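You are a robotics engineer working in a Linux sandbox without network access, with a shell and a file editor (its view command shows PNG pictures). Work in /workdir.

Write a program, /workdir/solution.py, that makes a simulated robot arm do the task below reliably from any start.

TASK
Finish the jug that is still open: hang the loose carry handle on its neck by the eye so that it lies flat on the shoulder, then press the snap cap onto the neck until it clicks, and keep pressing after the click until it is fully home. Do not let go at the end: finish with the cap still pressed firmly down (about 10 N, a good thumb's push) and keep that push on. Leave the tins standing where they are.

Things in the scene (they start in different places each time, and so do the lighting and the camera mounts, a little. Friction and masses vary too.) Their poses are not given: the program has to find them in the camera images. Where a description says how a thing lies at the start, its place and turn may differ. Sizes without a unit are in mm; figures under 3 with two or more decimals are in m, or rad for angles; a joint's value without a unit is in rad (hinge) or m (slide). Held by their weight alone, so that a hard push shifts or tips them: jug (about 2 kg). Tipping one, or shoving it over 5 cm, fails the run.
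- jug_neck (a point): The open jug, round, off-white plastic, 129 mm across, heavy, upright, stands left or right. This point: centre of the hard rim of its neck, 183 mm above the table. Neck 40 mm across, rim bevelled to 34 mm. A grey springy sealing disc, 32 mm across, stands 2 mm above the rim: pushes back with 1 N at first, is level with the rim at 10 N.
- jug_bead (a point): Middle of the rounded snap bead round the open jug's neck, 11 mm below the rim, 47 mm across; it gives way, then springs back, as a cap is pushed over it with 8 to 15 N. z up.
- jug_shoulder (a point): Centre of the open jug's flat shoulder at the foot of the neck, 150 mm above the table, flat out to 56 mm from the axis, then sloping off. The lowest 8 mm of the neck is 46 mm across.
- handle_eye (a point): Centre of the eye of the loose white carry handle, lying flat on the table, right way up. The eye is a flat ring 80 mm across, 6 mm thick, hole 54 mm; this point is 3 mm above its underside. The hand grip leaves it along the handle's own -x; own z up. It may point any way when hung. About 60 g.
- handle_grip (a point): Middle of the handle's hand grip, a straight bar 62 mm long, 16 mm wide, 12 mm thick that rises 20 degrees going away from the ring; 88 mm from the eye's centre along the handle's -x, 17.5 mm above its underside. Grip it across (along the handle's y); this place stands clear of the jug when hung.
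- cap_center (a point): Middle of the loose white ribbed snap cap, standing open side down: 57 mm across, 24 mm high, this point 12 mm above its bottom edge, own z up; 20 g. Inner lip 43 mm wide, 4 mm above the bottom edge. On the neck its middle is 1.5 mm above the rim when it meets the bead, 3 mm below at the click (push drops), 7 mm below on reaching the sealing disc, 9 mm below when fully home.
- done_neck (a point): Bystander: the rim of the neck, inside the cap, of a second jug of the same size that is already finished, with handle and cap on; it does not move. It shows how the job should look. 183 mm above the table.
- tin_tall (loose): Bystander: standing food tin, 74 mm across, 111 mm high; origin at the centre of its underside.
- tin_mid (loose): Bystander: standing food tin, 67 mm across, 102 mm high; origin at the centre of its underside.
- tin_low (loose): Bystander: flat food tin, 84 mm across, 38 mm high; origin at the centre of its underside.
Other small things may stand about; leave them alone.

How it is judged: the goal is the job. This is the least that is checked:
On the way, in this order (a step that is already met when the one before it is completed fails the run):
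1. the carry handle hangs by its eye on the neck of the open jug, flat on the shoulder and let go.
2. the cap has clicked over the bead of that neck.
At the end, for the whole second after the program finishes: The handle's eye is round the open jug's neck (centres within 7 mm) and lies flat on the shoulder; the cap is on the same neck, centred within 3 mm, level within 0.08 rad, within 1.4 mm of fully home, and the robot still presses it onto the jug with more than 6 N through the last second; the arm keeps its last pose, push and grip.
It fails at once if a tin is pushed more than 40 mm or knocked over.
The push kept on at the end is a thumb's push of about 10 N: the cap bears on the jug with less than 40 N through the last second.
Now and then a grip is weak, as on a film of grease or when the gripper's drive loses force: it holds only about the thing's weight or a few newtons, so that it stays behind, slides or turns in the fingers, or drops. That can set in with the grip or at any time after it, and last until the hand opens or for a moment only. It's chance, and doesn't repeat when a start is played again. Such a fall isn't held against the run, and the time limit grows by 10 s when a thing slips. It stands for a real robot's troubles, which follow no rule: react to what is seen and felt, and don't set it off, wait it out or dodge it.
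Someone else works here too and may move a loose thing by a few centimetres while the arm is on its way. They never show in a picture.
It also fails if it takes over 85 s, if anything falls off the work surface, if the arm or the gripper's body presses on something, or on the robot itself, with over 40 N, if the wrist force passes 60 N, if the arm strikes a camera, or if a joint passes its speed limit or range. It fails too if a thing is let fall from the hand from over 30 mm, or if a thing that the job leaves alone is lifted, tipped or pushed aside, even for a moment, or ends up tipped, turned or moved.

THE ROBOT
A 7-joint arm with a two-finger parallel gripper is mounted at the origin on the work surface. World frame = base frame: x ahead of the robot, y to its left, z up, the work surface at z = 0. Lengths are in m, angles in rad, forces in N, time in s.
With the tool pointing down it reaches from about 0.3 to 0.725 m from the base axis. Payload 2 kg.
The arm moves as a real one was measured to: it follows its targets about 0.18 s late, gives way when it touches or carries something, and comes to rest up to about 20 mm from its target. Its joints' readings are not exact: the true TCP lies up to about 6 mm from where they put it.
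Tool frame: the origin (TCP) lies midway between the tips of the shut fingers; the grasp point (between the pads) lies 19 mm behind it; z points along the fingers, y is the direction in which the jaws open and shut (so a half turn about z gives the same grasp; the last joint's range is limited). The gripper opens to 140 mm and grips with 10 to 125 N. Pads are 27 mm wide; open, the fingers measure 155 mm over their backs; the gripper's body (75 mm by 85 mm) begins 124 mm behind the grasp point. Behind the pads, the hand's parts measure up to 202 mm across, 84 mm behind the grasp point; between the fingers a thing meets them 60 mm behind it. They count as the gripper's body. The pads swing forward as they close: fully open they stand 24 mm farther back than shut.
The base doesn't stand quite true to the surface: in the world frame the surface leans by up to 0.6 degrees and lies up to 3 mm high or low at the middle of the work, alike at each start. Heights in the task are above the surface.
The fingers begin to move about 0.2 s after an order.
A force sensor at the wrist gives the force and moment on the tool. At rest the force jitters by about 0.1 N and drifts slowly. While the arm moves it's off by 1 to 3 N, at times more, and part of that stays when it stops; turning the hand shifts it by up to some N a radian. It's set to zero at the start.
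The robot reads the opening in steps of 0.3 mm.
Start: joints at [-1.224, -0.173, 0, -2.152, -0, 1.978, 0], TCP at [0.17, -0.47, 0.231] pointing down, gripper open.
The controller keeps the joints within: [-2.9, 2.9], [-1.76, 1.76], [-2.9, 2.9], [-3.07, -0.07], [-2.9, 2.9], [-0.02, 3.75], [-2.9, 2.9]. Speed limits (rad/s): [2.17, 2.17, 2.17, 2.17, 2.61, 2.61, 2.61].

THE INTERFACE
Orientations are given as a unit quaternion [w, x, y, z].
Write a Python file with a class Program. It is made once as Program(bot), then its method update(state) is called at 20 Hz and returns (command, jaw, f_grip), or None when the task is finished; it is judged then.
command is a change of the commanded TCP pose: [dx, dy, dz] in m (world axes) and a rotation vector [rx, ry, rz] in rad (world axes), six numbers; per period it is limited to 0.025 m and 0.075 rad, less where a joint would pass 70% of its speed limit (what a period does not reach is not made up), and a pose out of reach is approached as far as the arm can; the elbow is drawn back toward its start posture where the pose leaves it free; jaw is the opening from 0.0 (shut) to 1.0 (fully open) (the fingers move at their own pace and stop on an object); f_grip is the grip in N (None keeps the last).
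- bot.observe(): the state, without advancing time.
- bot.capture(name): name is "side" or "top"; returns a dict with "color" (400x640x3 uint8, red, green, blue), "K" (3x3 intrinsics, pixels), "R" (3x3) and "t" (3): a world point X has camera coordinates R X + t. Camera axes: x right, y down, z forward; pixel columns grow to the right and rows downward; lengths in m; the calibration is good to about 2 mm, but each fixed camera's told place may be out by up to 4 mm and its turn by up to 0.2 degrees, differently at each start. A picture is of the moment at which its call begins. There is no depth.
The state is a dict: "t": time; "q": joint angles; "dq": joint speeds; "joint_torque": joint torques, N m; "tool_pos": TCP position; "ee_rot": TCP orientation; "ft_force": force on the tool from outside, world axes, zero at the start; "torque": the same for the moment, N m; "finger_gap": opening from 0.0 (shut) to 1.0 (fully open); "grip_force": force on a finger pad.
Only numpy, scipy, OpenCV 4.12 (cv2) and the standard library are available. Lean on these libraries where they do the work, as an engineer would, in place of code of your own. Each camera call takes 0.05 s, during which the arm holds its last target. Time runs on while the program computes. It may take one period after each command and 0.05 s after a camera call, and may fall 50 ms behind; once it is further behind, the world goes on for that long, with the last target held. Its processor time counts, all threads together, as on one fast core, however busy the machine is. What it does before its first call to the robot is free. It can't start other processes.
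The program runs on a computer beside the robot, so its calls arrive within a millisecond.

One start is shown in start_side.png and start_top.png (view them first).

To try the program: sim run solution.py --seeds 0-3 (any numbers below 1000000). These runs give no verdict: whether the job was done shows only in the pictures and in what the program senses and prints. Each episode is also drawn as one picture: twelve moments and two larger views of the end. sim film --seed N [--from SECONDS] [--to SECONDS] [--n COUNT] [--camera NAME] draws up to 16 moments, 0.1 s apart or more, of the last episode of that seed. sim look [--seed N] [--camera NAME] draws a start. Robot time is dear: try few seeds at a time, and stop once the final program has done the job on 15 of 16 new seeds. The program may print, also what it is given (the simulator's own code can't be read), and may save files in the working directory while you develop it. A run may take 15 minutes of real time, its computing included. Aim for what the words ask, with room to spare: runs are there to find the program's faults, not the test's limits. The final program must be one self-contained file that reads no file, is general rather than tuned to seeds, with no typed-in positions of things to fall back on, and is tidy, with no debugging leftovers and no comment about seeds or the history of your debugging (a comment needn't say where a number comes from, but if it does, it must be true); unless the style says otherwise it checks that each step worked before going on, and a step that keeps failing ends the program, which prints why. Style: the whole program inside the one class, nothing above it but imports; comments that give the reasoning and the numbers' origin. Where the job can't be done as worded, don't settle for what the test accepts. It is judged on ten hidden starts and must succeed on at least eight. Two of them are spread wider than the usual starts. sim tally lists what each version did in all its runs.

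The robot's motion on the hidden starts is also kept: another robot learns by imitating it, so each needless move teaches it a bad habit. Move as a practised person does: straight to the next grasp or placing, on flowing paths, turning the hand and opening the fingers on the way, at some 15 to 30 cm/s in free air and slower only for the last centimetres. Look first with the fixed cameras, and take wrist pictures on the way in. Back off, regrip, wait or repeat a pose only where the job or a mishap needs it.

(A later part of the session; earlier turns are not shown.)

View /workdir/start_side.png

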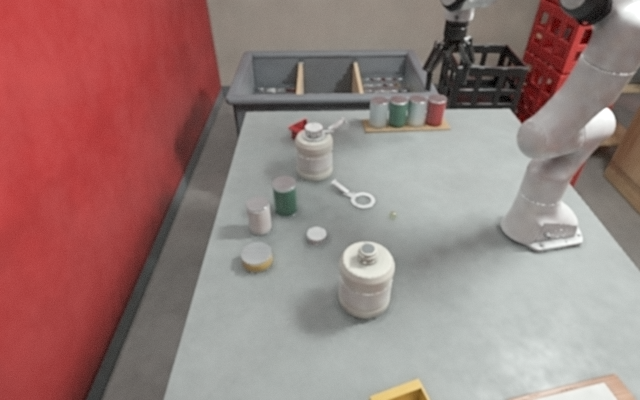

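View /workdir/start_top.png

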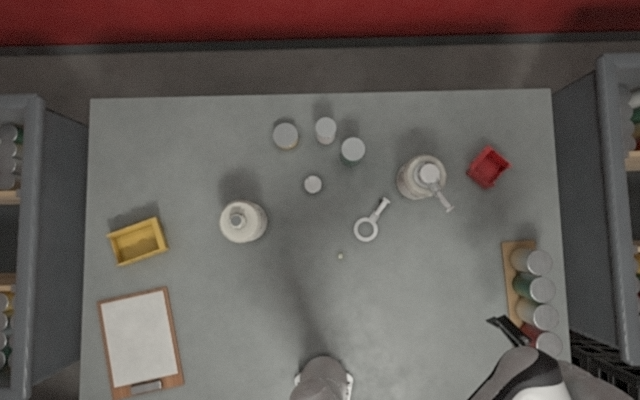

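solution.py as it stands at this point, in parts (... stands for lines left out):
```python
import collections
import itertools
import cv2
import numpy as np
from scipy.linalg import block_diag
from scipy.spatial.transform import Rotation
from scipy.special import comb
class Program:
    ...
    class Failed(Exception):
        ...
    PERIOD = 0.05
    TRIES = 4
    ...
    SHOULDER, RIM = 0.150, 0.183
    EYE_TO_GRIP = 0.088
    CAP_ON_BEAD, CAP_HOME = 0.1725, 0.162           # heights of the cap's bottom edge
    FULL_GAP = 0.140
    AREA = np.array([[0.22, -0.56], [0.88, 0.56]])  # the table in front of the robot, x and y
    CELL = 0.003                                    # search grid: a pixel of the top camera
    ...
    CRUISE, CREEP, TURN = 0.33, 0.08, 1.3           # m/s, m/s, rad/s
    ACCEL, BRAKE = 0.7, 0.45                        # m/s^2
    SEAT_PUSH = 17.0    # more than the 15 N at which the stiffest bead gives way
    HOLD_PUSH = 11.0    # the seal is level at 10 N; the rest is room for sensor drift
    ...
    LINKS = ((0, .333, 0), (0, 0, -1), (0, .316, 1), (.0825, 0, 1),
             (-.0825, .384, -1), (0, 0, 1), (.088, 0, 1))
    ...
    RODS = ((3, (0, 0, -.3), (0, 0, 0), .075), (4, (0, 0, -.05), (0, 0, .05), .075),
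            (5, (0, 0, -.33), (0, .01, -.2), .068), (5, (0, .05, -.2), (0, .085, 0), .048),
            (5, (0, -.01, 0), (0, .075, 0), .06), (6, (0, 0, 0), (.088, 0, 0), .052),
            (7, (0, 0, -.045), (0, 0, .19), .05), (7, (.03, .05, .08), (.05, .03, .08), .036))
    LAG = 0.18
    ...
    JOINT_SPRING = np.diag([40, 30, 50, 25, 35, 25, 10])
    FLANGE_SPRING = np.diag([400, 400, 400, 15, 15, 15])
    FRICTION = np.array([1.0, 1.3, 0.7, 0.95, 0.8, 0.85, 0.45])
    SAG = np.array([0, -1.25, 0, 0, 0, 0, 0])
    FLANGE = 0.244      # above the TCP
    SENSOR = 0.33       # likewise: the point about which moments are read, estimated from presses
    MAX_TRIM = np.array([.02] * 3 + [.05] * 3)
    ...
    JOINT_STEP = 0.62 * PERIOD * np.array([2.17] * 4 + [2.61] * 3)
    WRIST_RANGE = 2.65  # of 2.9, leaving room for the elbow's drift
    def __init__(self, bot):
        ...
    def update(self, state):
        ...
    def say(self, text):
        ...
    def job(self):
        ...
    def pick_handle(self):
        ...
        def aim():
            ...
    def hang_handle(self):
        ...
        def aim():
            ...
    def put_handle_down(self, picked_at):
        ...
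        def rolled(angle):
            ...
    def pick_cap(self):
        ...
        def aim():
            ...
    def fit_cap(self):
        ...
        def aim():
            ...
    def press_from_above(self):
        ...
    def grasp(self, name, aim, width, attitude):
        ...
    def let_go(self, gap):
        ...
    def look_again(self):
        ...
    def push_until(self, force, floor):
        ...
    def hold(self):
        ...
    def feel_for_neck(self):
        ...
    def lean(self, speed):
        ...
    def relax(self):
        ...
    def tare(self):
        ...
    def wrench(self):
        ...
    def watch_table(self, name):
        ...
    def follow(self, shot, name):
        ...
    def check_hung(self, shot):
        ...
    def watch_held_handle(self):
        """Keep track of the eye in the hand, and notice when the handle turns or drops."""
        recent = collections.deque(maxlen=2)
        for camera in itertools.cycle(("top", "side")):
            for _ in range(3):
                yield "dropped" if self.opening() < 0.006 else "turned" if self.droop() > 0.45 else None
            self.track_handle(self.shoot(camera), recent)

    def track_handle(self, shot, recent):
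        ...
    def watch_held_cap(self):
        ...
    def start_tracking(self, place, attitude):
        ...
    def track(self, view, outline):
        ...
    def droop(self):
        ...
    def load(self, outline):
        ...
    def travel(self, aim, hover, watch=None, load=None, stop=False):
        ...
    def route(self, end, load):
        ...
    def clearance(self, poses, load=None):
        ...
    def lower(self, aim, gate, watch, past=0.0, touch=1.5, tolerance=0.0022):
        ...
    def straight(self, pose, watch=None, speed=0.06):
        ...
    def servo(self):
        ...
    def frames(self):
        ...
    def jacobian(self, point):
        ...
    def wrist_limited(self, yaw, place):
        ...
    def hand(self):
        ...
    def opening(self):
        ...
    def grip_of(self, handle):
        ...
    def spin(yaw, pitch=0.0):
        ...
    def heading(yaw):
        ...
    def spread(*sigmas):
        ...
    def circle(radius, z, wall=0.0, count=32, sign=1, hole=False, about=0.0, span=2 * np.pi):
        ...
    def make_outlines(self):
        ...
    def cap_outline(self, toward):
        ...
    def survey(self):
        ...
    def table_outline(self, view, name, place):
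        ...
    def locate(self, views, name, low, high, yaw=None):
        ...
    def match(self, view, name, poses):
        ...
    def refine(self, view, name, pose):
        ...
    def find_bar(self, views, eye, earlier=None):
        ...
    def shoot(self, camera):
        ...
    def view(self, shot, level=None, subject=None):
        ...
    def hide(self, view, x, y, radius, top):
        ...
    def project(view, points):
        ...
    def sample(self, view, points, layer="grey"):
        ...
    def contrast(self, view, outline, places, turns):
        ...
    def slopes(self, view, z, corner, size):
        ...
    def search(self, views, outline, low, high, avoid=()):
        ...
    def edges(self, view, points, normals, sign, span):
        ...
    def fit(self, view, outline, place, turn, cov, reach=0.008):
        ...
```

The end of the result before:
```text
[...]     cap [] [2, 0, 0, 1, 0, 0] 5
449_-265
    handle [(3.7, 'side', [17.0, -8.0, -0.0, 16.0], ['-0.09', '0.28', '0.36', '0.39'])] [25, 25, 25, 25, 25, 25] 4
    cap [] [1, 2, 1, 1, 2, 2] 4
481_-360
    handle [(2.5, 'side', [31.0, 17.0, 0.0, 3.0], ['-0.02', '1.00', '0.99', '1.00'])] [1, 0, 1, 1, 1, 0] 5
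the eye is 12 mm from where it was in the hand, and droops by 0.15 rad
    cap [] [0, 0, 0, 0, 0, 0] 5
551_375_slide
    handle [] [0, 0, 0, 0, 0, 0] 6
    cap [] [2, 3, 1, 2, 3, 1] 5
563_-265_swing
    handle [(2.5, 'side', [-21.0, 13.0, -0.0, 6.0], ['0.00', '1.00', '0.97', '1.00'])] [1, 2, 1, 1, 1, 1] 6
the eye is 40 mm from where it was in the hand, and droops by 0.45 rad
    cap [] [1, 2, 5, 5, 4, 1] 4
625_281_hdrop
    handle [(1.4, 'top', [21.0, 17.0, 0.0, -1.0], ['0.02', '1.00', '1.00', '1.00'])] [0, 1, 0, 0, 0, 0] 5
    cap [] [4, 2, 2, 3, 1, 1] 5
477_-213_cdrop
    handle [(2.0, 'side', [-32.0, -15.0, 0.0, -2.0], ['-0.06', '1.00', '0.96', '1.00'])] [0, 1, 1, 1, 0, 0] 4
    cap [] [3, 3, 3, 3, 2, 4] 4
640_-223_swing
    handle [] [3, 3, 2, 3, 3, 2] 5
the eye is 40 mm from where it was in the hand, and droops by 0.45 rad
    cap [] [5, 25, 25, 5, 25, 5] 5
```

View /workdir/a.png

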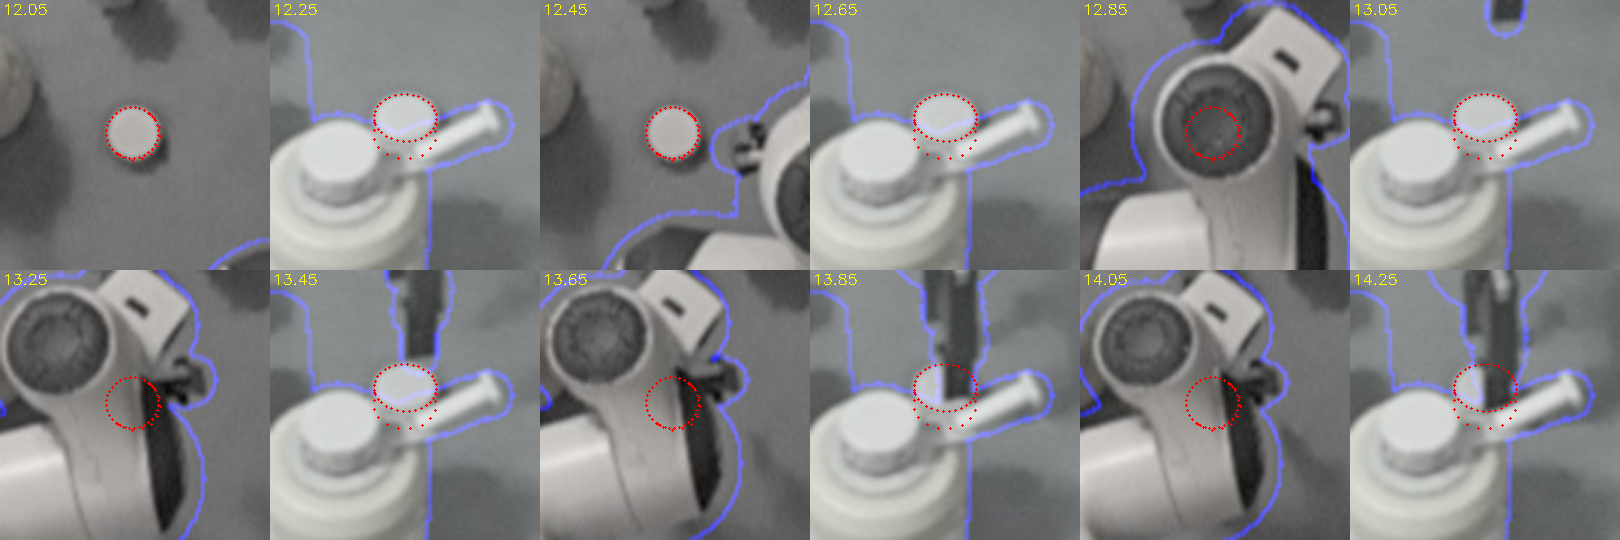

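```bash
cd /workdir && sed -i "s/S\['t'\]+.38/S['t']+.48/" i_swing.py && python3 mkdev.py i_swing.py dev_swing.py; sim run dev_swing.py --seeds 25-26
```

```text
seed 25: ran (21.81 s, 0.06 s of it while the program computed)
  peaks (forces smoothed over 0.04 s; joint_speed as a share of its limit): {'wrist_N': 18.76, 'joint_speed': 0.45}
  printed:
       INJECT 5.7083 hang_handle/travel
       WEAK 6.01 2.5 N gap 16.0 z 0.167 hang_handle/travel
       inject ends 6.2083
       weak ends 6.46 51.1 N gap 13.7 z 0.214 hang_handle/travel
      6.5 s  the eye is 30 mm from where it was in the hand, and droops by 0.35 rad
      9.5 s  handle on the shoulder 3.4 [0. 0. 0.]
     19.7 s  firm True click 8.8 -9.2
     20.4 s  cap home and held with 11.6 N
    log 584_219_swing
seed 26: ran (27.27 s, 0.07 s of it while the program computed)
  peaks (forces smoothed over 0.04 s; joint_speed as a share of its limit): {'wrist_N': 17.64, 'joint_speed': 0.43}
  printed:
       INJECT 6.425 hang_handle/travel
       WEAK 6.67 2.3 N gap 16.0 z 0.142 hang_handle/travel
       inject ends 6.925
      7.2 s  the handle has not reached the shoulder: dropped
       weak ends 7.22 0.0 N gap 6.0 z 0.202 look_again/straight
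      7.8 s  handle [ 2.45417429e-01  5.57083412e-01 -3.43556042e-09 -2.08366390e+00] 0.26079607009887695 2.0 0.4291009306907654
      7.8 s  handle [ 3.71778324e-01  1.28796155e-02  8.06275575e-10 -9.02516137e-01] 1.006775975227356 1.100000023841858 0.9890882968902588
     15.3 s  handle on the shoulder 2.5 [0. 0. 0.]
     25.1 s  firm True click 8.4 -9.0
     25.9 s  cap home and held with 11.4 N
    log 532_226_swing
seed 25 drawn, picture: /workdir/pics/film_46_25.png
seed 26 drawn, picture: /workdir/pics/film_46_26.png
2 run
```

```bash
cd /workdir && sed -i 's/"turned" if self.droop() > 0.45/"turned" if self.droop() > 0.25/' dev_swing.py; sim run dev_swing.py --seeds 25; python3 an.py 584_219_swing 6.4 13 4 | cut -c1-200;  sim film --seed 25 --from 6 --to 13.5 --n 16 --camera side
```

```text
seed 25: ran (34.45 s)
  peaks (forces smoothed over 0.04 s; joint_speed as a share of its limit): {'wrist_N': 18.58, 'joint_speed': 0.38}
  printed:
       INJECT 5.65 hang_handle/travel
       WEAK 5.95 2.5 N gap 16.0 z 0.167 hang_handle/travel
       inject ends 6.15
       weak ends 6.40 51.1 N gap 13.7 z 0.214 hang_handle/travel
      6.5 s  the eye is 30 mm from where it was in the hand, and droops by 0.35 rad
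      6.5 s  the handle has not reached the shoulder: turned
     11.2 s  handle [ 8.15814500e-01 -1.59628008e-01 -5.62745456e-09 -1.14757815e+00] 0.23471909761428833 0.8125 0.42770761251449585
     11.2 s  handle [ 6.40192871e-01  9.97079904e-03 -1.86230431e-09  5.01227226e-01] 0.944534182548523 0.9625000357627869 0.9971302151679993
     18.7 s  handle on the shoulder 2.3 [0. 0. 0.]
       WEAK 23.95 8.1 N gap 56.6 z 0.010 fit_cap/travel
       weak ends 27.05 65.4 N gap 53.6 z 0.181 fit_cap/push_until
     28.6 s  firm True click 6.5 -6.9
     28.6 s  the fingers have slid on the cap; pressing it from above instead
     33.0 s  cap home and held with 11.3 N
    log 584_219_swing
seed 25 drawn, picture: /workdir/pics/film_47_25.png
1 run
6.40 hang_handle/travel p [547.   34.8 213.5] ref-p [-10.4  41.1  15.9] e [-0.1  0.4 -0.1] [ -2  -1 -26] trim [ 0.2 -0.4  1.1] F [-0.4 -0.4 -0.5] g 14 51
6.65 handle_down/travel p [534.5  86.4 231.9] ref-p [  7.8 -29.   -9.4] e [  4.7 -20.4  -6. ] [-1  3 -3] trim [ 0.9 -3.5  0.2] F [-1.9  4.1  0.3] g 14 51
6.85 handle_down/travel p [540.7  61.2 228.1] ref-p [ 14.7 -45.8 -22.9] e [  3.7 -10.6  -8.3] [ 5  7 19] trim [ 1. -4. -0.] F [-0.9  1.6  1.2] g 14 51
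7.05 handle_down/travel p [556.    3.6 205.3] ref-p [ 10.3 -23.6 -20.3] e [-0.1  9.9 -1.8] [ 1  9 29] trim [ 1. -4. -0.] F [-0.3 -2.3 -0.6] g 14 51
7.25 handle_down/travel p [564.7 -31.4 180.8] ref-p [  5.5  -0.8 -17.2] e [ 0.9 14.   2.9] [-2  2 21] trim [ 1.1 -3.8  0. ] F [ 0.  -1.4 -0.1] g 14 51
7.45 _handle_down/lower p [570.6 -37.3 161. ] ref-p [ -0.3   4.5 -16. ] e [-1.2  7.5  1. ] [-2  1 10] trim [ 1.  -3.2  0.1] F [-0.   0.9  0.6] g 14 51
7.65 _handle_down/lower p [570.5 -35.1 141.9] ref-p [ -0.2   2.3 -12.9] e [-0.3  2.7  2.5] [-1 -2  5] trim [ 0.9 -2.6  0.5] F [ 0.5  0.6 -0.8] g 14 51
7.85 _handle_down/lower p [570.6 -33.5 127.9] ref-p [ -0.2   0.7 -14.9] e [-0.3  0.7  0.3] [-2  0  3] trim [ 0.9 -2.4  0.6] F [-0.3  0.5  0. ] g 14 51
8.05 _handle_down/lower p [570.2 -33.9 112.4] ref-p [  0.1   1.1 -15.4] e [ 0.1  1.1 -0.2] [-1  0  2] trim [ 0.9 -2.3  0.6] F [0.6 0.3 0.7] g 14 51
8.25 _handle_down/lower p [570.  -34.2  96.2] ref-p [  0.3   1.3 -15.2] e [0.3 1.3 0.1] [-1  0  1] trim [ 0.9 -2.1  0.6] F [ 0.3 -0.   0.5] g 14 51
8.45 _handle_down/lower p [569.9 -33.7  80.1] ref-p [  0.4   0.9 -12.9] e [0.4 0.9 0.4] [-1  0  0] trim [ 1.  -1.9  0.6] F [-0.2  0.6  0.4] g 14 51
8.65 _handle_down/lower p [569.7 -33.6  66.2] ref-p [ 0.6  0.8 -8.8] e [0.6 0.8 1.1] [-1 -1 -1] trim [ 1.1 -1.7  0.9] F [-0.1  0.6  0.1] g 14 51
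8.85 _handle_down/lower p [569.9 -33.2  56.7] ref-p [ 0.5  0.4 -6.2] e [0.5 0.4 0.9] [-2 -1 -1] trim [ 1.3 -1.5  1.2] F [ 0.6  0.5 -0.4] g 14 51
9.05 _handle_down/lower p [570.2 -33.   50.5] ref-p [ 0.1  0.2 -3.3] e [0.1 0.2 0.2] [-1 -1 -2] trim [ 1.4 -1.4  1.4] F [0.1 0.3 0. ] g 14 51
9.25 le/put_handle_down p [570.2 -32.9  47.5] ref-p [-0.8 -0.5 -2.6] e [0.1 0.  1.4] [-1 -1 -2] trim [ 1.4 -1.4  1.7] F [0.  0.7 1.2] g 14 51
9.45 le/put_handle_down p [570.5 -33.5  46.5] ref-p [ -4.4  -1.7 -16.3] e [-1.7 -0.2 -3.9] [-1  2 -1] trim [ 1.2 -1.5  1.4] F [-0.5  0.5  3.4] g 14 51
9.65 le/put_handle_down p [571.5 -35.8  40.9] ref-p [ -7.2  -0.4 -27.2] e [ -5.4   0.6 -12.2] [ 1 18  2] trim [ 0.6 -1.4 -0. ] F [-2.   0.5  7.9] g 14 51
9.85 le/put_handle_down p [569.5 -37.8  28.5] ref-p [ -5.4   1.5 -22.5] e [ -4.9   1.7 -14.2] [ 1 22  6] trim [-0.7 -1.1 -3.5] F [-2.1 -0.3  6.9] g 14 51
10.05 handle_down/let_go p [567.6 -38.6  15.8] ref-p [-3.5  2.2 -9.8] e [-3.4  2.2 -8.3] [ 1 16  8] trim [-2.1 -0.3 -7.3] F [-1.5 -0.8  6.7] g 14 50
10.25 ook_again/straight p [562.7 -36.2   5.5] ref-p [ 1.4 -0.2  2.9] e [ 1.4 -0.2  0.8] [-1  0  5] trim [-2.5  0.1 -8.6] F [-0.3  0.9  0.4] g 49 0
10.45 ook_again/straight p [561.7 -34.9   2.8] ref-p [ 2.4 -1.5 21.9] e [ 2.4 -1.5  8.4] [ -1 -10   0] trim [-1.6 -0.3 -6.8] F [0.1 0.3 0.3] g 56 0
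10.65 ook_again/straight p [561.6 -35.5  15. ] ref-p [ 2.5 -0.8 34.6] e [ 2.5 -0.8 12.5] [  0 -16  -2] trim [-1.4 -0.4 -5.9] F [-0.2 -0.1  0.2] g 56 0
10.85 ook_again/straight p [561.7 -35.9  42.5] ref-p [ 2.4 -0.4 33.1] e [ 2.4 -0.4  8.9] [  1 -15  -2] trim [-1.3 -0.4 -5.5] F [0.2 0.  1.7] g 56 0
11.05 ook_again/straight p [562.9 -36.2  72. ] ref-p [ 1.2 -0.1 22.8] e [ 1.2 -0.1  3.9] [  1 -11  -1] trim [-1.2 -0.5 -5.2] F [ 0.1 -0.   0.5] g 56 0
11.25 andle/grasp/travel p [562.8 -36.4  91.6] ref-p [ 1.3 -0.  11.1] e [ 1.3 -0.   1.4] [ 2 -8  0] trim [-1.  -0.5 -4.7] F [0.6 0.3 1.2] g 56 0
11.60 andle/grasp/travel p [561.5 -36.7 101.1] ref-p [ 2.6  0.3 29.1] e [ 2.6  0.3 10.5] [  2 -11   0] trim [-0.7 -0.4 -3.9] F [ 0.1  0.7 -0.2] g 56 0
11.85 andle/grasp/travel p [562.8 -36.9 132.3] ref-p [ 1.4  0.2 20.5] e [1.3 0.5 4.4] [  1 -11   0] trim [-0.5 -0.4 -3.2] F [-0.5  0.5  1.5] g 56 0
12.10 andle/grasp/travel p [563.3 -37.3 154.1] ref-p [  1.3  -0.5 -21.2] e [ 1.   0.3 -7.1] [ 2  0 -3] trim [-0.2 -0.3 -4.1] F [0.5 0.4 2.4] g 56 0
12.40 andle/grasp/travel p [564.5 -39.  119.9] ref-p [  0.6   0.1 -30.3] e [ 0.3  0.8 -2.3] [ 1  4 -6] trim [-0.2 -0.3 -4.4] F [ 1.2 -0.   0.8] g 56 0
12.65 andle/grasp/travel p [564.  -38.7  73.6] ref-p [  1.2  -0.4 -14.5] e [ 1.1 -0.2  8.1] [-1 -2 -4] trim [-0.1 -0.3 -4.2] F [-0.5  0.3 -0.6] g 56 0
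12.90 handle/grasp/lower p [563.8 -38.2  49.9] ref-p [ 1.4 -0.9 -4.9] e [ 1.4 -0.9  8.9] [-2 -7 -4] trim [ 0.1 -0.4 -2.6] F [-0.2  0.   0.4] g 56 0
picture: /workdir/pics/part_2_25.png
```

```bash
cd /workdir && python3 an.py 584_219_swing 26.6 33 1 | awk '{print}' | sed -E 's/ e \[.*trim \[[^]]*\]//' | cut -c1-150 | awk 'NR<45 || NR%2'; python3 an.py 584_219_swing pic 23.9 27 a.png;python3 an.py 584_219_swing tr | tail -12
```

View /workdir/a.png

```text
26.60 fit_cap/lower p [589.9 217.3 200.8] ref-p [ -1.   -0.3 -10.4] F [0.1 0.  0.3] g 57 3
26.65 fit_cap/lower p [589.7 217.1 198.3] ref-p [ -0.7  -0.1 -10.3] F [-0.  -0.1 -0.2] g 57 3
26.70 fit_cap/lower p [589.4 217.  195.9] ref-p [-0.5 -0.  -9.9] F [-0.4 -0.   0. ] g 57 3
26.75 fit_cap/lower p [589.  217.  193.4] ref-p [-0.1  0.  -9.5] F [-0.1 -0.2  0.3] g 57 3
26.80 fit_cap/lower p [588.8 217.  191.1] ref-p [ 0.1 -0.  -8.9] F [-0.4  0.1  0.4] g 57 3
26.85 fit_cap/lower p [588.6 217.1 188.8] ref-p [ 0.3 -0.1 -8.3] F [-0.1 -0.3  0.5] g 57 3
26.90 fit_cap/lower p [588.5 217.1 186.6] ref-p [ 0.5 -0.1 -7.6] F [ 0.2 -0.2  0.7] g 57 3
26.95 fit_cap/lower p [588.4 217.1 184.6] ref-p [ 0.5 -0.1 -6.9] F [ 0.  -0.2  0.8] g 57 3
27.00 fit_cap/lower p [588.5 217.2 182.8] ref-p [ 0.4 -0.2 -6.4] F [0.1 0.1 0.5] g 57 3
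27.05 fit_cap/push_until p [588.8 217.6 181.3] ref-p [ 0.1 -0.7 -6.1] F [-0.4 -0.1  1.6] g 54 65
27.10 fit_cap/push_until p [588.5 217.9 180.1] ref-p [ 0.3 -0.9 -6.2] F [-0.8  0.5  2.2] g 54 65
27.15 fit_cap/push_until p [588.2 218.4 179.4] ref-p [ 0.6 -1.4 -6.8] F [-0.4  0.3  2. ] g 54 65
27.20 fit_cap/push_until p [588.1 218.8 178.9] ref-p [ 0.7 -1.7 -7.5] F [-0.6  0.5  3.1] g 54 65
27.25 fit_cap/push_until p [588.1 218.9 178.4] ref-p [ 0.5 -1.8 -8.3] F [-1.4  0.5  4.1] g 54 66
27.30 fit_cap/push_until p [588.1 218.9 178.2] ref-p [ 0.4 -1.7 -9.3] F [-1.6  0.4  4.8] g 54 66
27.35 fit_cap/push_until p [588.1 218.9 178. ] ref-p [  0.3  -1.7 -10.4] F [-1.7  0.3  5.3] g 54 66
27.40 fit_cap/push_until p [588.1 218.9 177.8] ref-p [  0.1  -1.7 -11.4] F [-2.1  0.4  6.1] g 54 66
27.45 fit_cap/push_until p [588.1 219.  177.5] ref-p [ -0.   -1.8 -12.3] F [-2.2  0.3  6.6] g 54 66
27.50 fit_cap/push_until p [588.2 219.  177.3] ref-p [ -0.3  -1.8 -13.4] F [-2.6 -0.   7.4] g 54 66
27.55 fit_cap/push_until p [588.2 219.  177.1] ref-p [ -0.5  -1.8 -14.4] F [-2.8 -0.   8.3] g 54 66
27.60 fit_cap/push_until p [588.2 219.  176.9] ref-p [ -0.8  -1.8 -15.5] F [-3.  0.  9.] g 54 66
27.65 fit_cap/push_until p [588.3 219.  176.7] ref-p [ -1.1  -1.8 -16.5] F [-3.1 -0.   9.7] g 54 66
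27.70 fit_cap/push_until p [588.5 219.  176.3] ref-p [ -1.5  -1.8 -17.4] F [-3.  -0.1  9.6] g 54 66
27.75 fit_cap/push_until p [588.7 219.  175.8] ref-p [ -2.   -1.8 -18.2] F [-3.  -0.2  9.4] g 54 66
27.80 fit_cap/push_until p [589.1 219.  175.1] ref-p [ -2.5  -1.8 -18.7] F [-1.7 -0.3  7. ] g 54 66
27.85 fit_cap/push_until p [589.9 218.9 173.4] ref-p [ -3.1  -1.8 -18.2] F [ 1.2 -0.1  2.2] g 54 65
27.90 fit_cap/push_until p [590.9 218.8 170.6] ref-p [ -4.2  -1.6 -16.7] F [-0.5  0.8  8.5] g 54 66
27.95 fit_cap/push_until p [590.9 218.9 170.1] ref-p [ -4.4  -1.7 -17.4] F [-2.9 -0.7 10.7] g 54 66
28.00 fit_cap/push_until p [590.9 218.9 170.3] ref-p [ -4.6  -1.7 -18.9] F [-1.7 -0.2 10.8] g 54 66
28.05 fit_cap/push_until p [590.9 218.8 170.2] ref-p [ -4.6  -1.7 -20.1] F [-1.5 -0.1 11. ] g 54 66
28.10 fit_cap/push_until p [590.9 218.9 170.2] ref-p [ -4.8  -1.7 -21.2] F [-2.1 -0.1 12. ] g 54 66
28.15 fit_cap/push_until p [590.8 218.9 170.1] ref-p [ -4.9  -1.7 -22.4] F [-2.3 -0.3 12.7] g 54 66
28.20 fit_cap/push_until p [590.9 218.8 170. ] ref-p [ -5.1  -1.8 -23.6] F [-2.5 -0.5 13.7] g 54 66
28.25 fit_cap/push_until p [590.9 218.8 170. ] ref-p [ -5.3  -1.8 -24.7] F [-2.6 -0.5 14.6] g 54 66
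28.30 fit_cap/push_until p [590.9 218.8 169.9] ref-p [ -5.6  -1.8 -25.5] F [-2.9 -0.7 15.6] g 54 67
28.35 fit_cap/push_until p [590.9 218.8 169.9] ref-p [ -5.8  -1.9 -26.1] F [-3.  -0.5 16.1] g 54 67
28.40 fit_cap/push_until p [590.8 218.8 169.9] ref-p [ -6.   -1.9 -26.7] F [-3.2 -0.7 16.6] g 54 67
28.45 fit_cap/push_until p [590.8 218.8 169.9] ref-p [ -6.2  -2.  -27.2] F [-3.1 -0.8 16.9] g 54 67
28.50 fit_cap/push_until p [590.8 218.9 169.9] ref-p [ -6.5  -2.1 -27.7] F [-3.  -0.8 17. ] g 54 67
28.55 fit_cap/push_until p [590.8 218.8 169.8] ref-p [ -6.7  -2.1 -28.2] F [-3.1 -0.8 17.1] g 54 67
28.60 _from_above/let_go p [590.8 218.8 169.8] ref-p [0. 0. 0.] F [-3.1 -0.7 17.5] g 54 67
28.65 _from_above/let_go p [590.8 218.8 169.8] ref-p [-0.  0.  0.] F [-3.  -0.7 17.8] g 54 67
28.70 _from_above/let_go p [590.9 218.9 170. ] ref-p [-0.  -0.  -0.2] F [-2.  -0.6 14.1] g 54 66
28.75 _from_above/let_go p [591.  218.9 170.6] ref-p [-0.2 -0.1 -0.7] F [-1.5 -0.2  6.5] g 54 66
28.80 _from_above/let_go p [590.9 218.9 171.6] ref-p [-0.1 -0.1 -1.7] F [0.6 0.3 0.9] g 54 65
28.90 rom_above/straight p [589.5 218.  172. ] ref-p [ 1.3  0.8 -1.6] F [-0.6  0.1  0.8] g 72 0
29.00 rom_above/straight p [589.2 217.1 171.3] ref-p [1.5 1.6 3.4] F [-0.4  0.1  0.6] g 72 0
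29.10 rom_above/straight p [589.8 216.6 170.9] ref-p [ 0.8  1.7 11.1] F [ 0.4 -0.1 -0.3] g 72 0
29.20 rom_above/straight p [589.7 216.6 173.7] ref-p [ 0.6  1.5 17.3] F [-0.3  0.2 -0.1] g 72 0
29.30 rom_above/straight p [590.1 217.  180.5] ref-p [ 0.   0.7 20.3] F [ 0.3 -0.4 -0.4] g 72 0
29.40 rom_above/straight p [590.2 217.4 190.2] ref-p [-0.4 -0.1 19.7] F [0.3 0.6 0.1] g 72 0
29.50 rom_above/straight p [590.  217.4 201.2] ref-p [-0.3 -0.3 16. ] F [-0.   0.5  0.6] g 72 0
29.60 rom_above/straight p [589.8 216.7 211.5] ref-p [-0.2  0.2  9.9] F [ 0.1 -0.2  0.8] g 72 0
29.70 p/press_from_above p [589.7 216.1 219.5] ref-p [-0.1  0.8  2.5] F [ 0.3 -0.4  0.8] g 72 0
29.80 p/press_from_above p [589.8 216.1 223.7] ref-p [-0.2  0.8 -1.7] F [ 0.  -0.3  1. ] g 72 0
29.90 p/press_from_above p [589.7 216.5 224.2] ref-p [-0.2  0.4 -2.2] F [-0.  -0.2  0. ] g 72 0
30.00 p/press_from_above p [589.5 216.8 224.1] ref-p [ 0.1  0.1 -2.1] F [-0.2 -0.   0.3] g 50 0
30.10 p/press_from_above p [588.9 216.7 223.3] ref-p [ 0.7  0.2 -1.3] F [-0.4 -0.2  0.3] g 25 0
30.20 s_from_above/lower p [588.4 216.4 222.5] ref-p [ 1.2  0.5 -4.4] F [ 0.1 -0.1  0.1] g 1 0
30.30 s_from_above/lower p [588.5 216.2 221.9] ref-p [  1.    0.7 -11.2] F [-0.  -0.2  0.6] g 0 0
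30.40 s_from_above/lower p [590.  216.5 218.5] ref-p [ -0.4   0.4 -14. ] F [-0.1  0.4  0.5] g 0 0
30.50 s_from_above/lower p [590.8 216.8 210.5] ref-p [ -1.2   0.1 -11.3] F [ 0.4 -0.8 -0.6] g 0 0
30.60 s_from_above/lower p [591.  217.1 201.7] ref-p [-1.5 -0.2 -6.9] F [-0.4  0.5 -0.1] g 0 0
30.70 s_from_above/lower p [591.1 217.4 194.6] ref-p [-1.5 -0.5 -3.5] F [ 0.7  0.5 -0.9] g 0 0
30.80 m_above/push_until p [591.1 217.5 191.7] ref-p [-1.7 -0.7 -3.1] F [-1.1 -0.4  5.1] g 0 3
30.90 m_above/push_until p [591.6 217.7 192.7] ref-p [-2.3 -0.9 -6.6] F [-0.7 -0.4  2.2] g 0 1
31.00 m_above/push_until p [591.8 217.7 191.9] ref-p [-2.6 -1.  -8.3] F [-1.1 -0.7  5.1] g 0 3
31.10 m_above/push_until p [592.2 217.8 191.7] ref-p [ -3.2  -1.2 -10.5] F [-1.3 -0.4  6.1] g 0 3
31.20 m_above/push_until p [592.3 217.9 191.3] ref-p [ -3.6  -1.4 -12.7] F [-1.8 -0.6  7.5] g 0 4
31.30 m_above/push_until p [592.3 217.9 191. ] ref-p [ -3.9  -1.5 -14.9] F [-2.  -0.6  8.5] g 0 4
31.40 m_above/push_until p [592.3 217.9 190.8] ref-p [ -4.1  -1.5 -17.2] F [-1.8 -0.7  9.3] g 0 5
31.50 m_above/push_until p [592.3 217.9 190.8] ref-p [ -4.4  -1.6 -19.7] F [-2.  -0.7 11.2] g 0 6
31.60 m_above/push_until p [592.2 217.9 190.8] ref-p [ -4.7  -1.8 -22.2] F [-2.2 -0.7 12.4] g 0 6
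31.70 m_above/push_until p [592.2 217.9 190.7] ref-p [ -5.   -1.9 -24.6] F [-2.2 -0.8 13.3] g 0 7
31.80 m_above/push_until p [592.2 217.9 190.7] ref-p [ -5.4  -2.  -26.9] F [-2.5 -0.7 14.7] g 0 8
31.90 m_above/push_until p [592.2 217.9 190.7] ref-p [ -5.7  -2.1 -28.6] F [-2.6 -0.8 15.8] g 0 8
32.00 m_above/push_until p [592.2 217.9 190.7] ref-p [ -6.1  -2.2 -29.9] F [-2.6 -1.  16.4] g 0 9
32.10 m_above/push_until p [592.2 217.9 190.7] ref-p [ -6.5  -2.4 -30.9] F [-2.6 -0.9 17.1] g 0 9
32.20 ss_from_above/hold p [592.1 217.9 190.7] ref-p [ -6.8  -2.5 -29.8] F [-2.5 -1.  17.6] g 0 9
32.30 ss_from_above/hold p [592.1 217.9 190.7] ref-p [ -7.1  -2.6 -26.8] F [-2.1 -0.7 16.9] g 0 9
32.40 ss_from_above/hold p [592.1 217.9 190.8] ref-p [ -7.4  -2.7 -24.4] F [-1.4 -0.6 14.7] g 0 8
32.50 ss_from_above/hold p [592.1 217.9 190.8] ref-p [ -7.6  -2.7 -22.7] F [-1.3 -0.3 13.8] g 0 7
32.60 ss_from_above/hold p [592.1 217.9 190.8] ref-p [ -7.7  -2.8 -21.2] F [-1.1 -0.3 13.3] g 0 7
32.70 ss_from_above/hold p [592.2 217.9 190.9] ref-p [ -7.9  -2.9 -20.1] F [-1.  -0.4 12.7] g 0 7
32.80 ss_from_above/hold p [592.1 217.9 190.9] ref-p [ -8.   -2.9 -19.3] F [-0.8 -0.3 12.3] g 0 6
32.90 ss_from_above/hold p [592.2 217.9 190.9] ref-p [ -8.2  -2.9 -18.8] F [-0.8 -0.3 11.8] g 0 6
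33.00 ss_from_above/hold p [592.2 217.9 190.9] ref-p [ -8.3  -3.  -18.4] F [-0.7 -0.3 11.6] g 0 6
17.65 top 0.48 [-5.4  3.5 -0.9] [92.1  0.1 -4.2] -0.008 [ 3.3  0.8  3.6  3.2  0.5  3.7  4.5 16.8  5. ]
17.85 side 0.88 [-4.9  3.3 -0.7] [92.1  0.1 -3.9] -0.010 [ 3.3  0.9  3.6  3.2  0.5  3.6  4.4 16.   5. ]
18.05 top 0.49 [-5.5  3.1 -0.9] [92.1  0.1 -4.1] -0.008 [ 3.3  0.8  3.7  3.2  0.5  3.7  4.4 16.8  5. ]
18.25 side 0.62 [-5.3  3.  -0.8] [92.1  0.1 -4.2] -0.007 [ 3.3  1.   3.7  3.2  0.5  3.7  4.4 17.   5. ]
24.75 side 0.62 [-5.1  3.1 -0.8] [ 0.5  0.  -4.6] 0.002 [ 3.2  0.9  3.7  3.4  0.5  3.9  5.  20.3  5. ]
24.95 side 0.46 [-5.1  3.  -0.8] [ 0.3  0.  -4.3] 0.003 [ 3.2  0.9  3.7  3.4  0.5  3.9  5.  20.6  5. ]
25.15 side 0.46 [-5.1  3.  -0.8] [ 0.5 -0.  -4.3] 0.004 [ 3.2  0.9  3.7  3.3  0.5  3.9  5.  20.9  5. ]
25.35 side 0.40 [-5.1  3.  -0.8] [ 1.2 -0.  -4.1] 0.005 [ 3.1  0.9  3.7  3.3  0.5  4.   5.  21.2  5. ]
25.55 side 0.47 [-5.1  3.  -0.8] [ 1.1 -0.  -4. ] 0.006 [ 3.1  0.9  3.7  3.3  0.5  4.   5.  21.4  5. ]
25.75 side 0.51 [-5.   3.  -0.8] [ 0.4 -0.  -3.8] 0.006 [ 3.1  0.9  3.7  3.2  0.5  4.   5.  21.4  5. ]
25.95 side 0.48 [-5.   2.9 -0.8] [ 0.4 -0.  -3.7] 0.006 [ 3.1  0.9  3.7  3.2  0.5  4.   5.  21.6  5. ]
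26.15 side 0.43 [-5.   2.9 -0.8] [ 0.6 -0.  -3.4] 0.005 [ 3.1  0.9  3.7  3.2  0.5  4.   5.  21.9  5. ]
```

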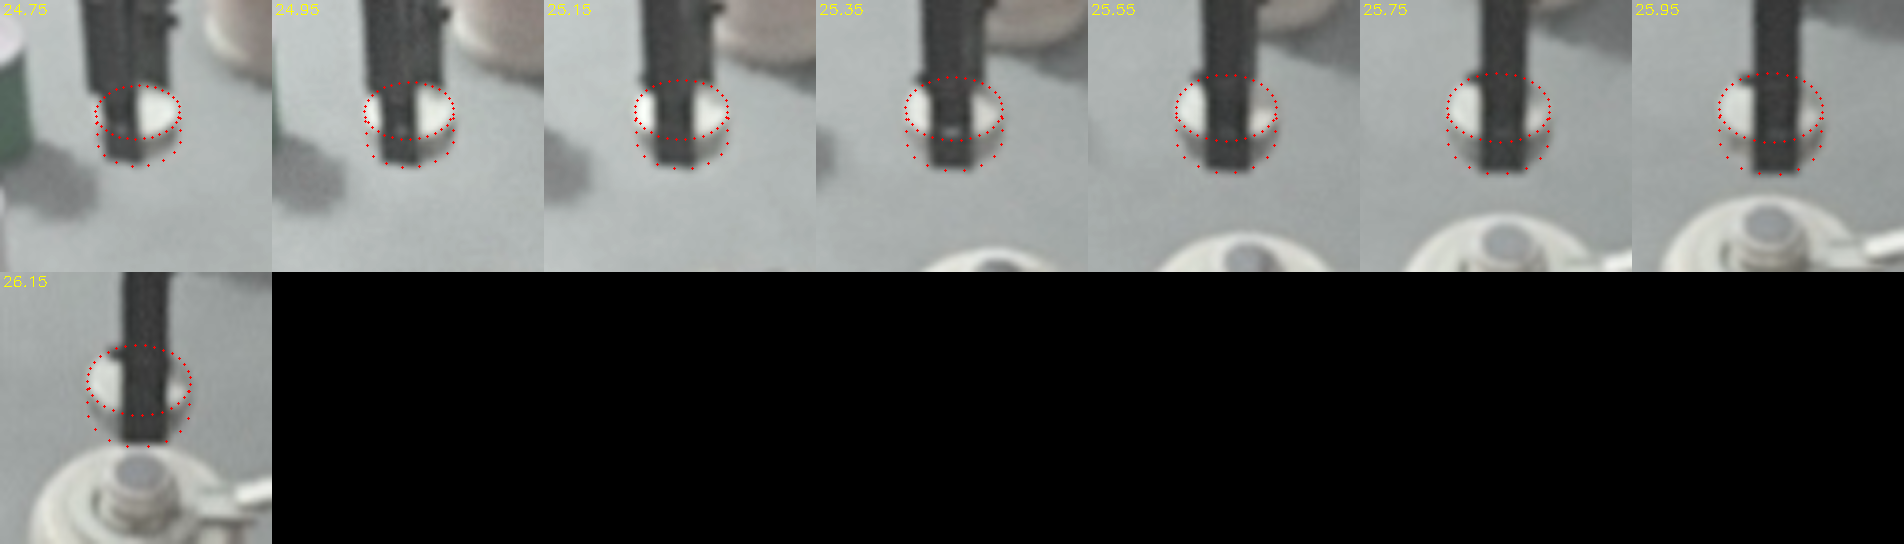

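```bash
cd /workdir && python3 - <<'E'
import glob,pickle,numpy as np
for f in sorted(glob.glob('data/r_*.pkl')):
    d=pickle.load(open(f,'rb'));L=[l for l in d['L'] if l['ph']=='fit_cap/push_until']
    if not L:continue
    t=np.array([l['st']['t'] for l in L]);k=np.nonzero(np.diff(t)>.3)[0];L=L[k[-1]+1:] if len(k) else L
    z=np.array([l['st']['tool_pos'][2] for l in L])*1000;F=np.array([l['st']['ft_force'][2]-l['zero'][2] for l in L])
    crest=None
    for i in range(7,len(z)):
        if z[i-2]-z[i]>3.2 and F[i-6:i-3].min()>5 and (crest is None or z[i-4]<crest-4):crest=z[i-4]
    j=np.argmax(z[:-2]-z[2:]-10*(np.arange(len(z)-2)<5))
    print(f[7:-4].ljust(16),'d2 %.1f d3 %.1f total %.1f peak before %.1f stroke %s dur %.1f'%((z[:-2]-z[2:])[j],(z[:-3]-z[3:])[4:].max(),z[0]-z[-1],F[:j+1].max(),crest and round(crest-z[-1],1),len(z)*.05))
E
```

```text
412_416          d2 6.4 d3 7.7 total 10.8 peak before 12.5 stroke 8.9 dur 1.6
434_-332         d2 6.7 d3 7.6 total 10.8 peak before 12.6 stroke 8.6 dur 1.5
449_-265         d2 6.5 d3 7.8 total 10.6 peak before 13.9 stroke 8.8 dur 1.5
461_361          d2 6.7 d3 7.9 total 10.6 peak before 12.5 stroke 8.8 dur 1.8
477_-213_cdrop   d2 6.8 d3 7.9 total 10.8 peak before 12.6 stroke 8.8 dur 1.5
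481_-360         d2 6.0 d3 6.9 total 16.4 peak before 14.4 stroke 7.4 dur 1.9
483_364          d2 6.8 d3 7.7 total 11.5 peak before 12.8 stroke 8.7 dur 1.6
487_-291         d2 6.2 d3 7.6 total 11.3 peak before 12.3 stroke 8.8 dur 1.6
524_296          d2 6.5 d3 7.7 total 11.1 peak before 12.9 stroke 8.8 dur 1.6
527_-353         d2 6.6 d3 7.5 total 16.0 peak before 13.3 stroke 8.7 dur 1.8
527_402          d2 6.1 d3 6.9 total 11.1 peak before 13.6 stroke 8.6 dur 1.7
532_226_swing    d2 6.9 d3 8.0 total 11.0 peak before 12.8 stroke 8.8 dur 1.6
537_-219         d2 5.7 d3 7.1 total 11.5 peak before 14.0 stroke 8.8 dur 1.6
544_362          d2 6.2 d3 7.5 total 10.9 peak before 13.2 stroke 8.7 dur 1.8
551_375_slide    d2 2.4 d3 3.5 total 18.5 peak before 6.8 stroke None dur 1.3
556_194          d2 6.7 d3 7.6 total 16.0 peak before 12.8 stroke 8.6 dur 1.8
563_-265_swing   d2 7.0 d3 8.1 total 10.7 peak before 12.7 stroke 8.9 dur 1.7
575_-372         d2 6.0 d3 6.9 total 11.5 peak before 12.2 stroke 8.8 dur 2.0
584_219_swing    d2 4.5 d3 5.3 total 11.5 peak before 9.7 stroke 6.5 dur 1.6
591_219          d2 7.2 d3 8.2 total 10.6 peak before 12.6 stroke 9.0 dur 1.7
593_328          d2 5.6 d3 7.0 total 11.2 peak before 13.7 stroke 8.6 dur 1.7
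623_-245         d2 5.6 d3 7.1 total 11.1 peak before 12.8 stroke 8.7 dur 1.8
625_281_hdrop    d2 7.0 d3 8.1 total 11.1 peak before 13.4 stroke 8.8 dur 1.8
636_-231         d2 7.2 d3 8.2 total 11.2 peak before 13.9 stroke 8.9 dur 1.8
640_-223_swing   d2 6.4 d3 7.6 total 10.7 peak before 12.5 stroke 8.7 dur 1.8
674_-206         d2 5.7 d3 7.0 total 16.0 peak before 13.1 stroke 8.7 dur 2.0
```

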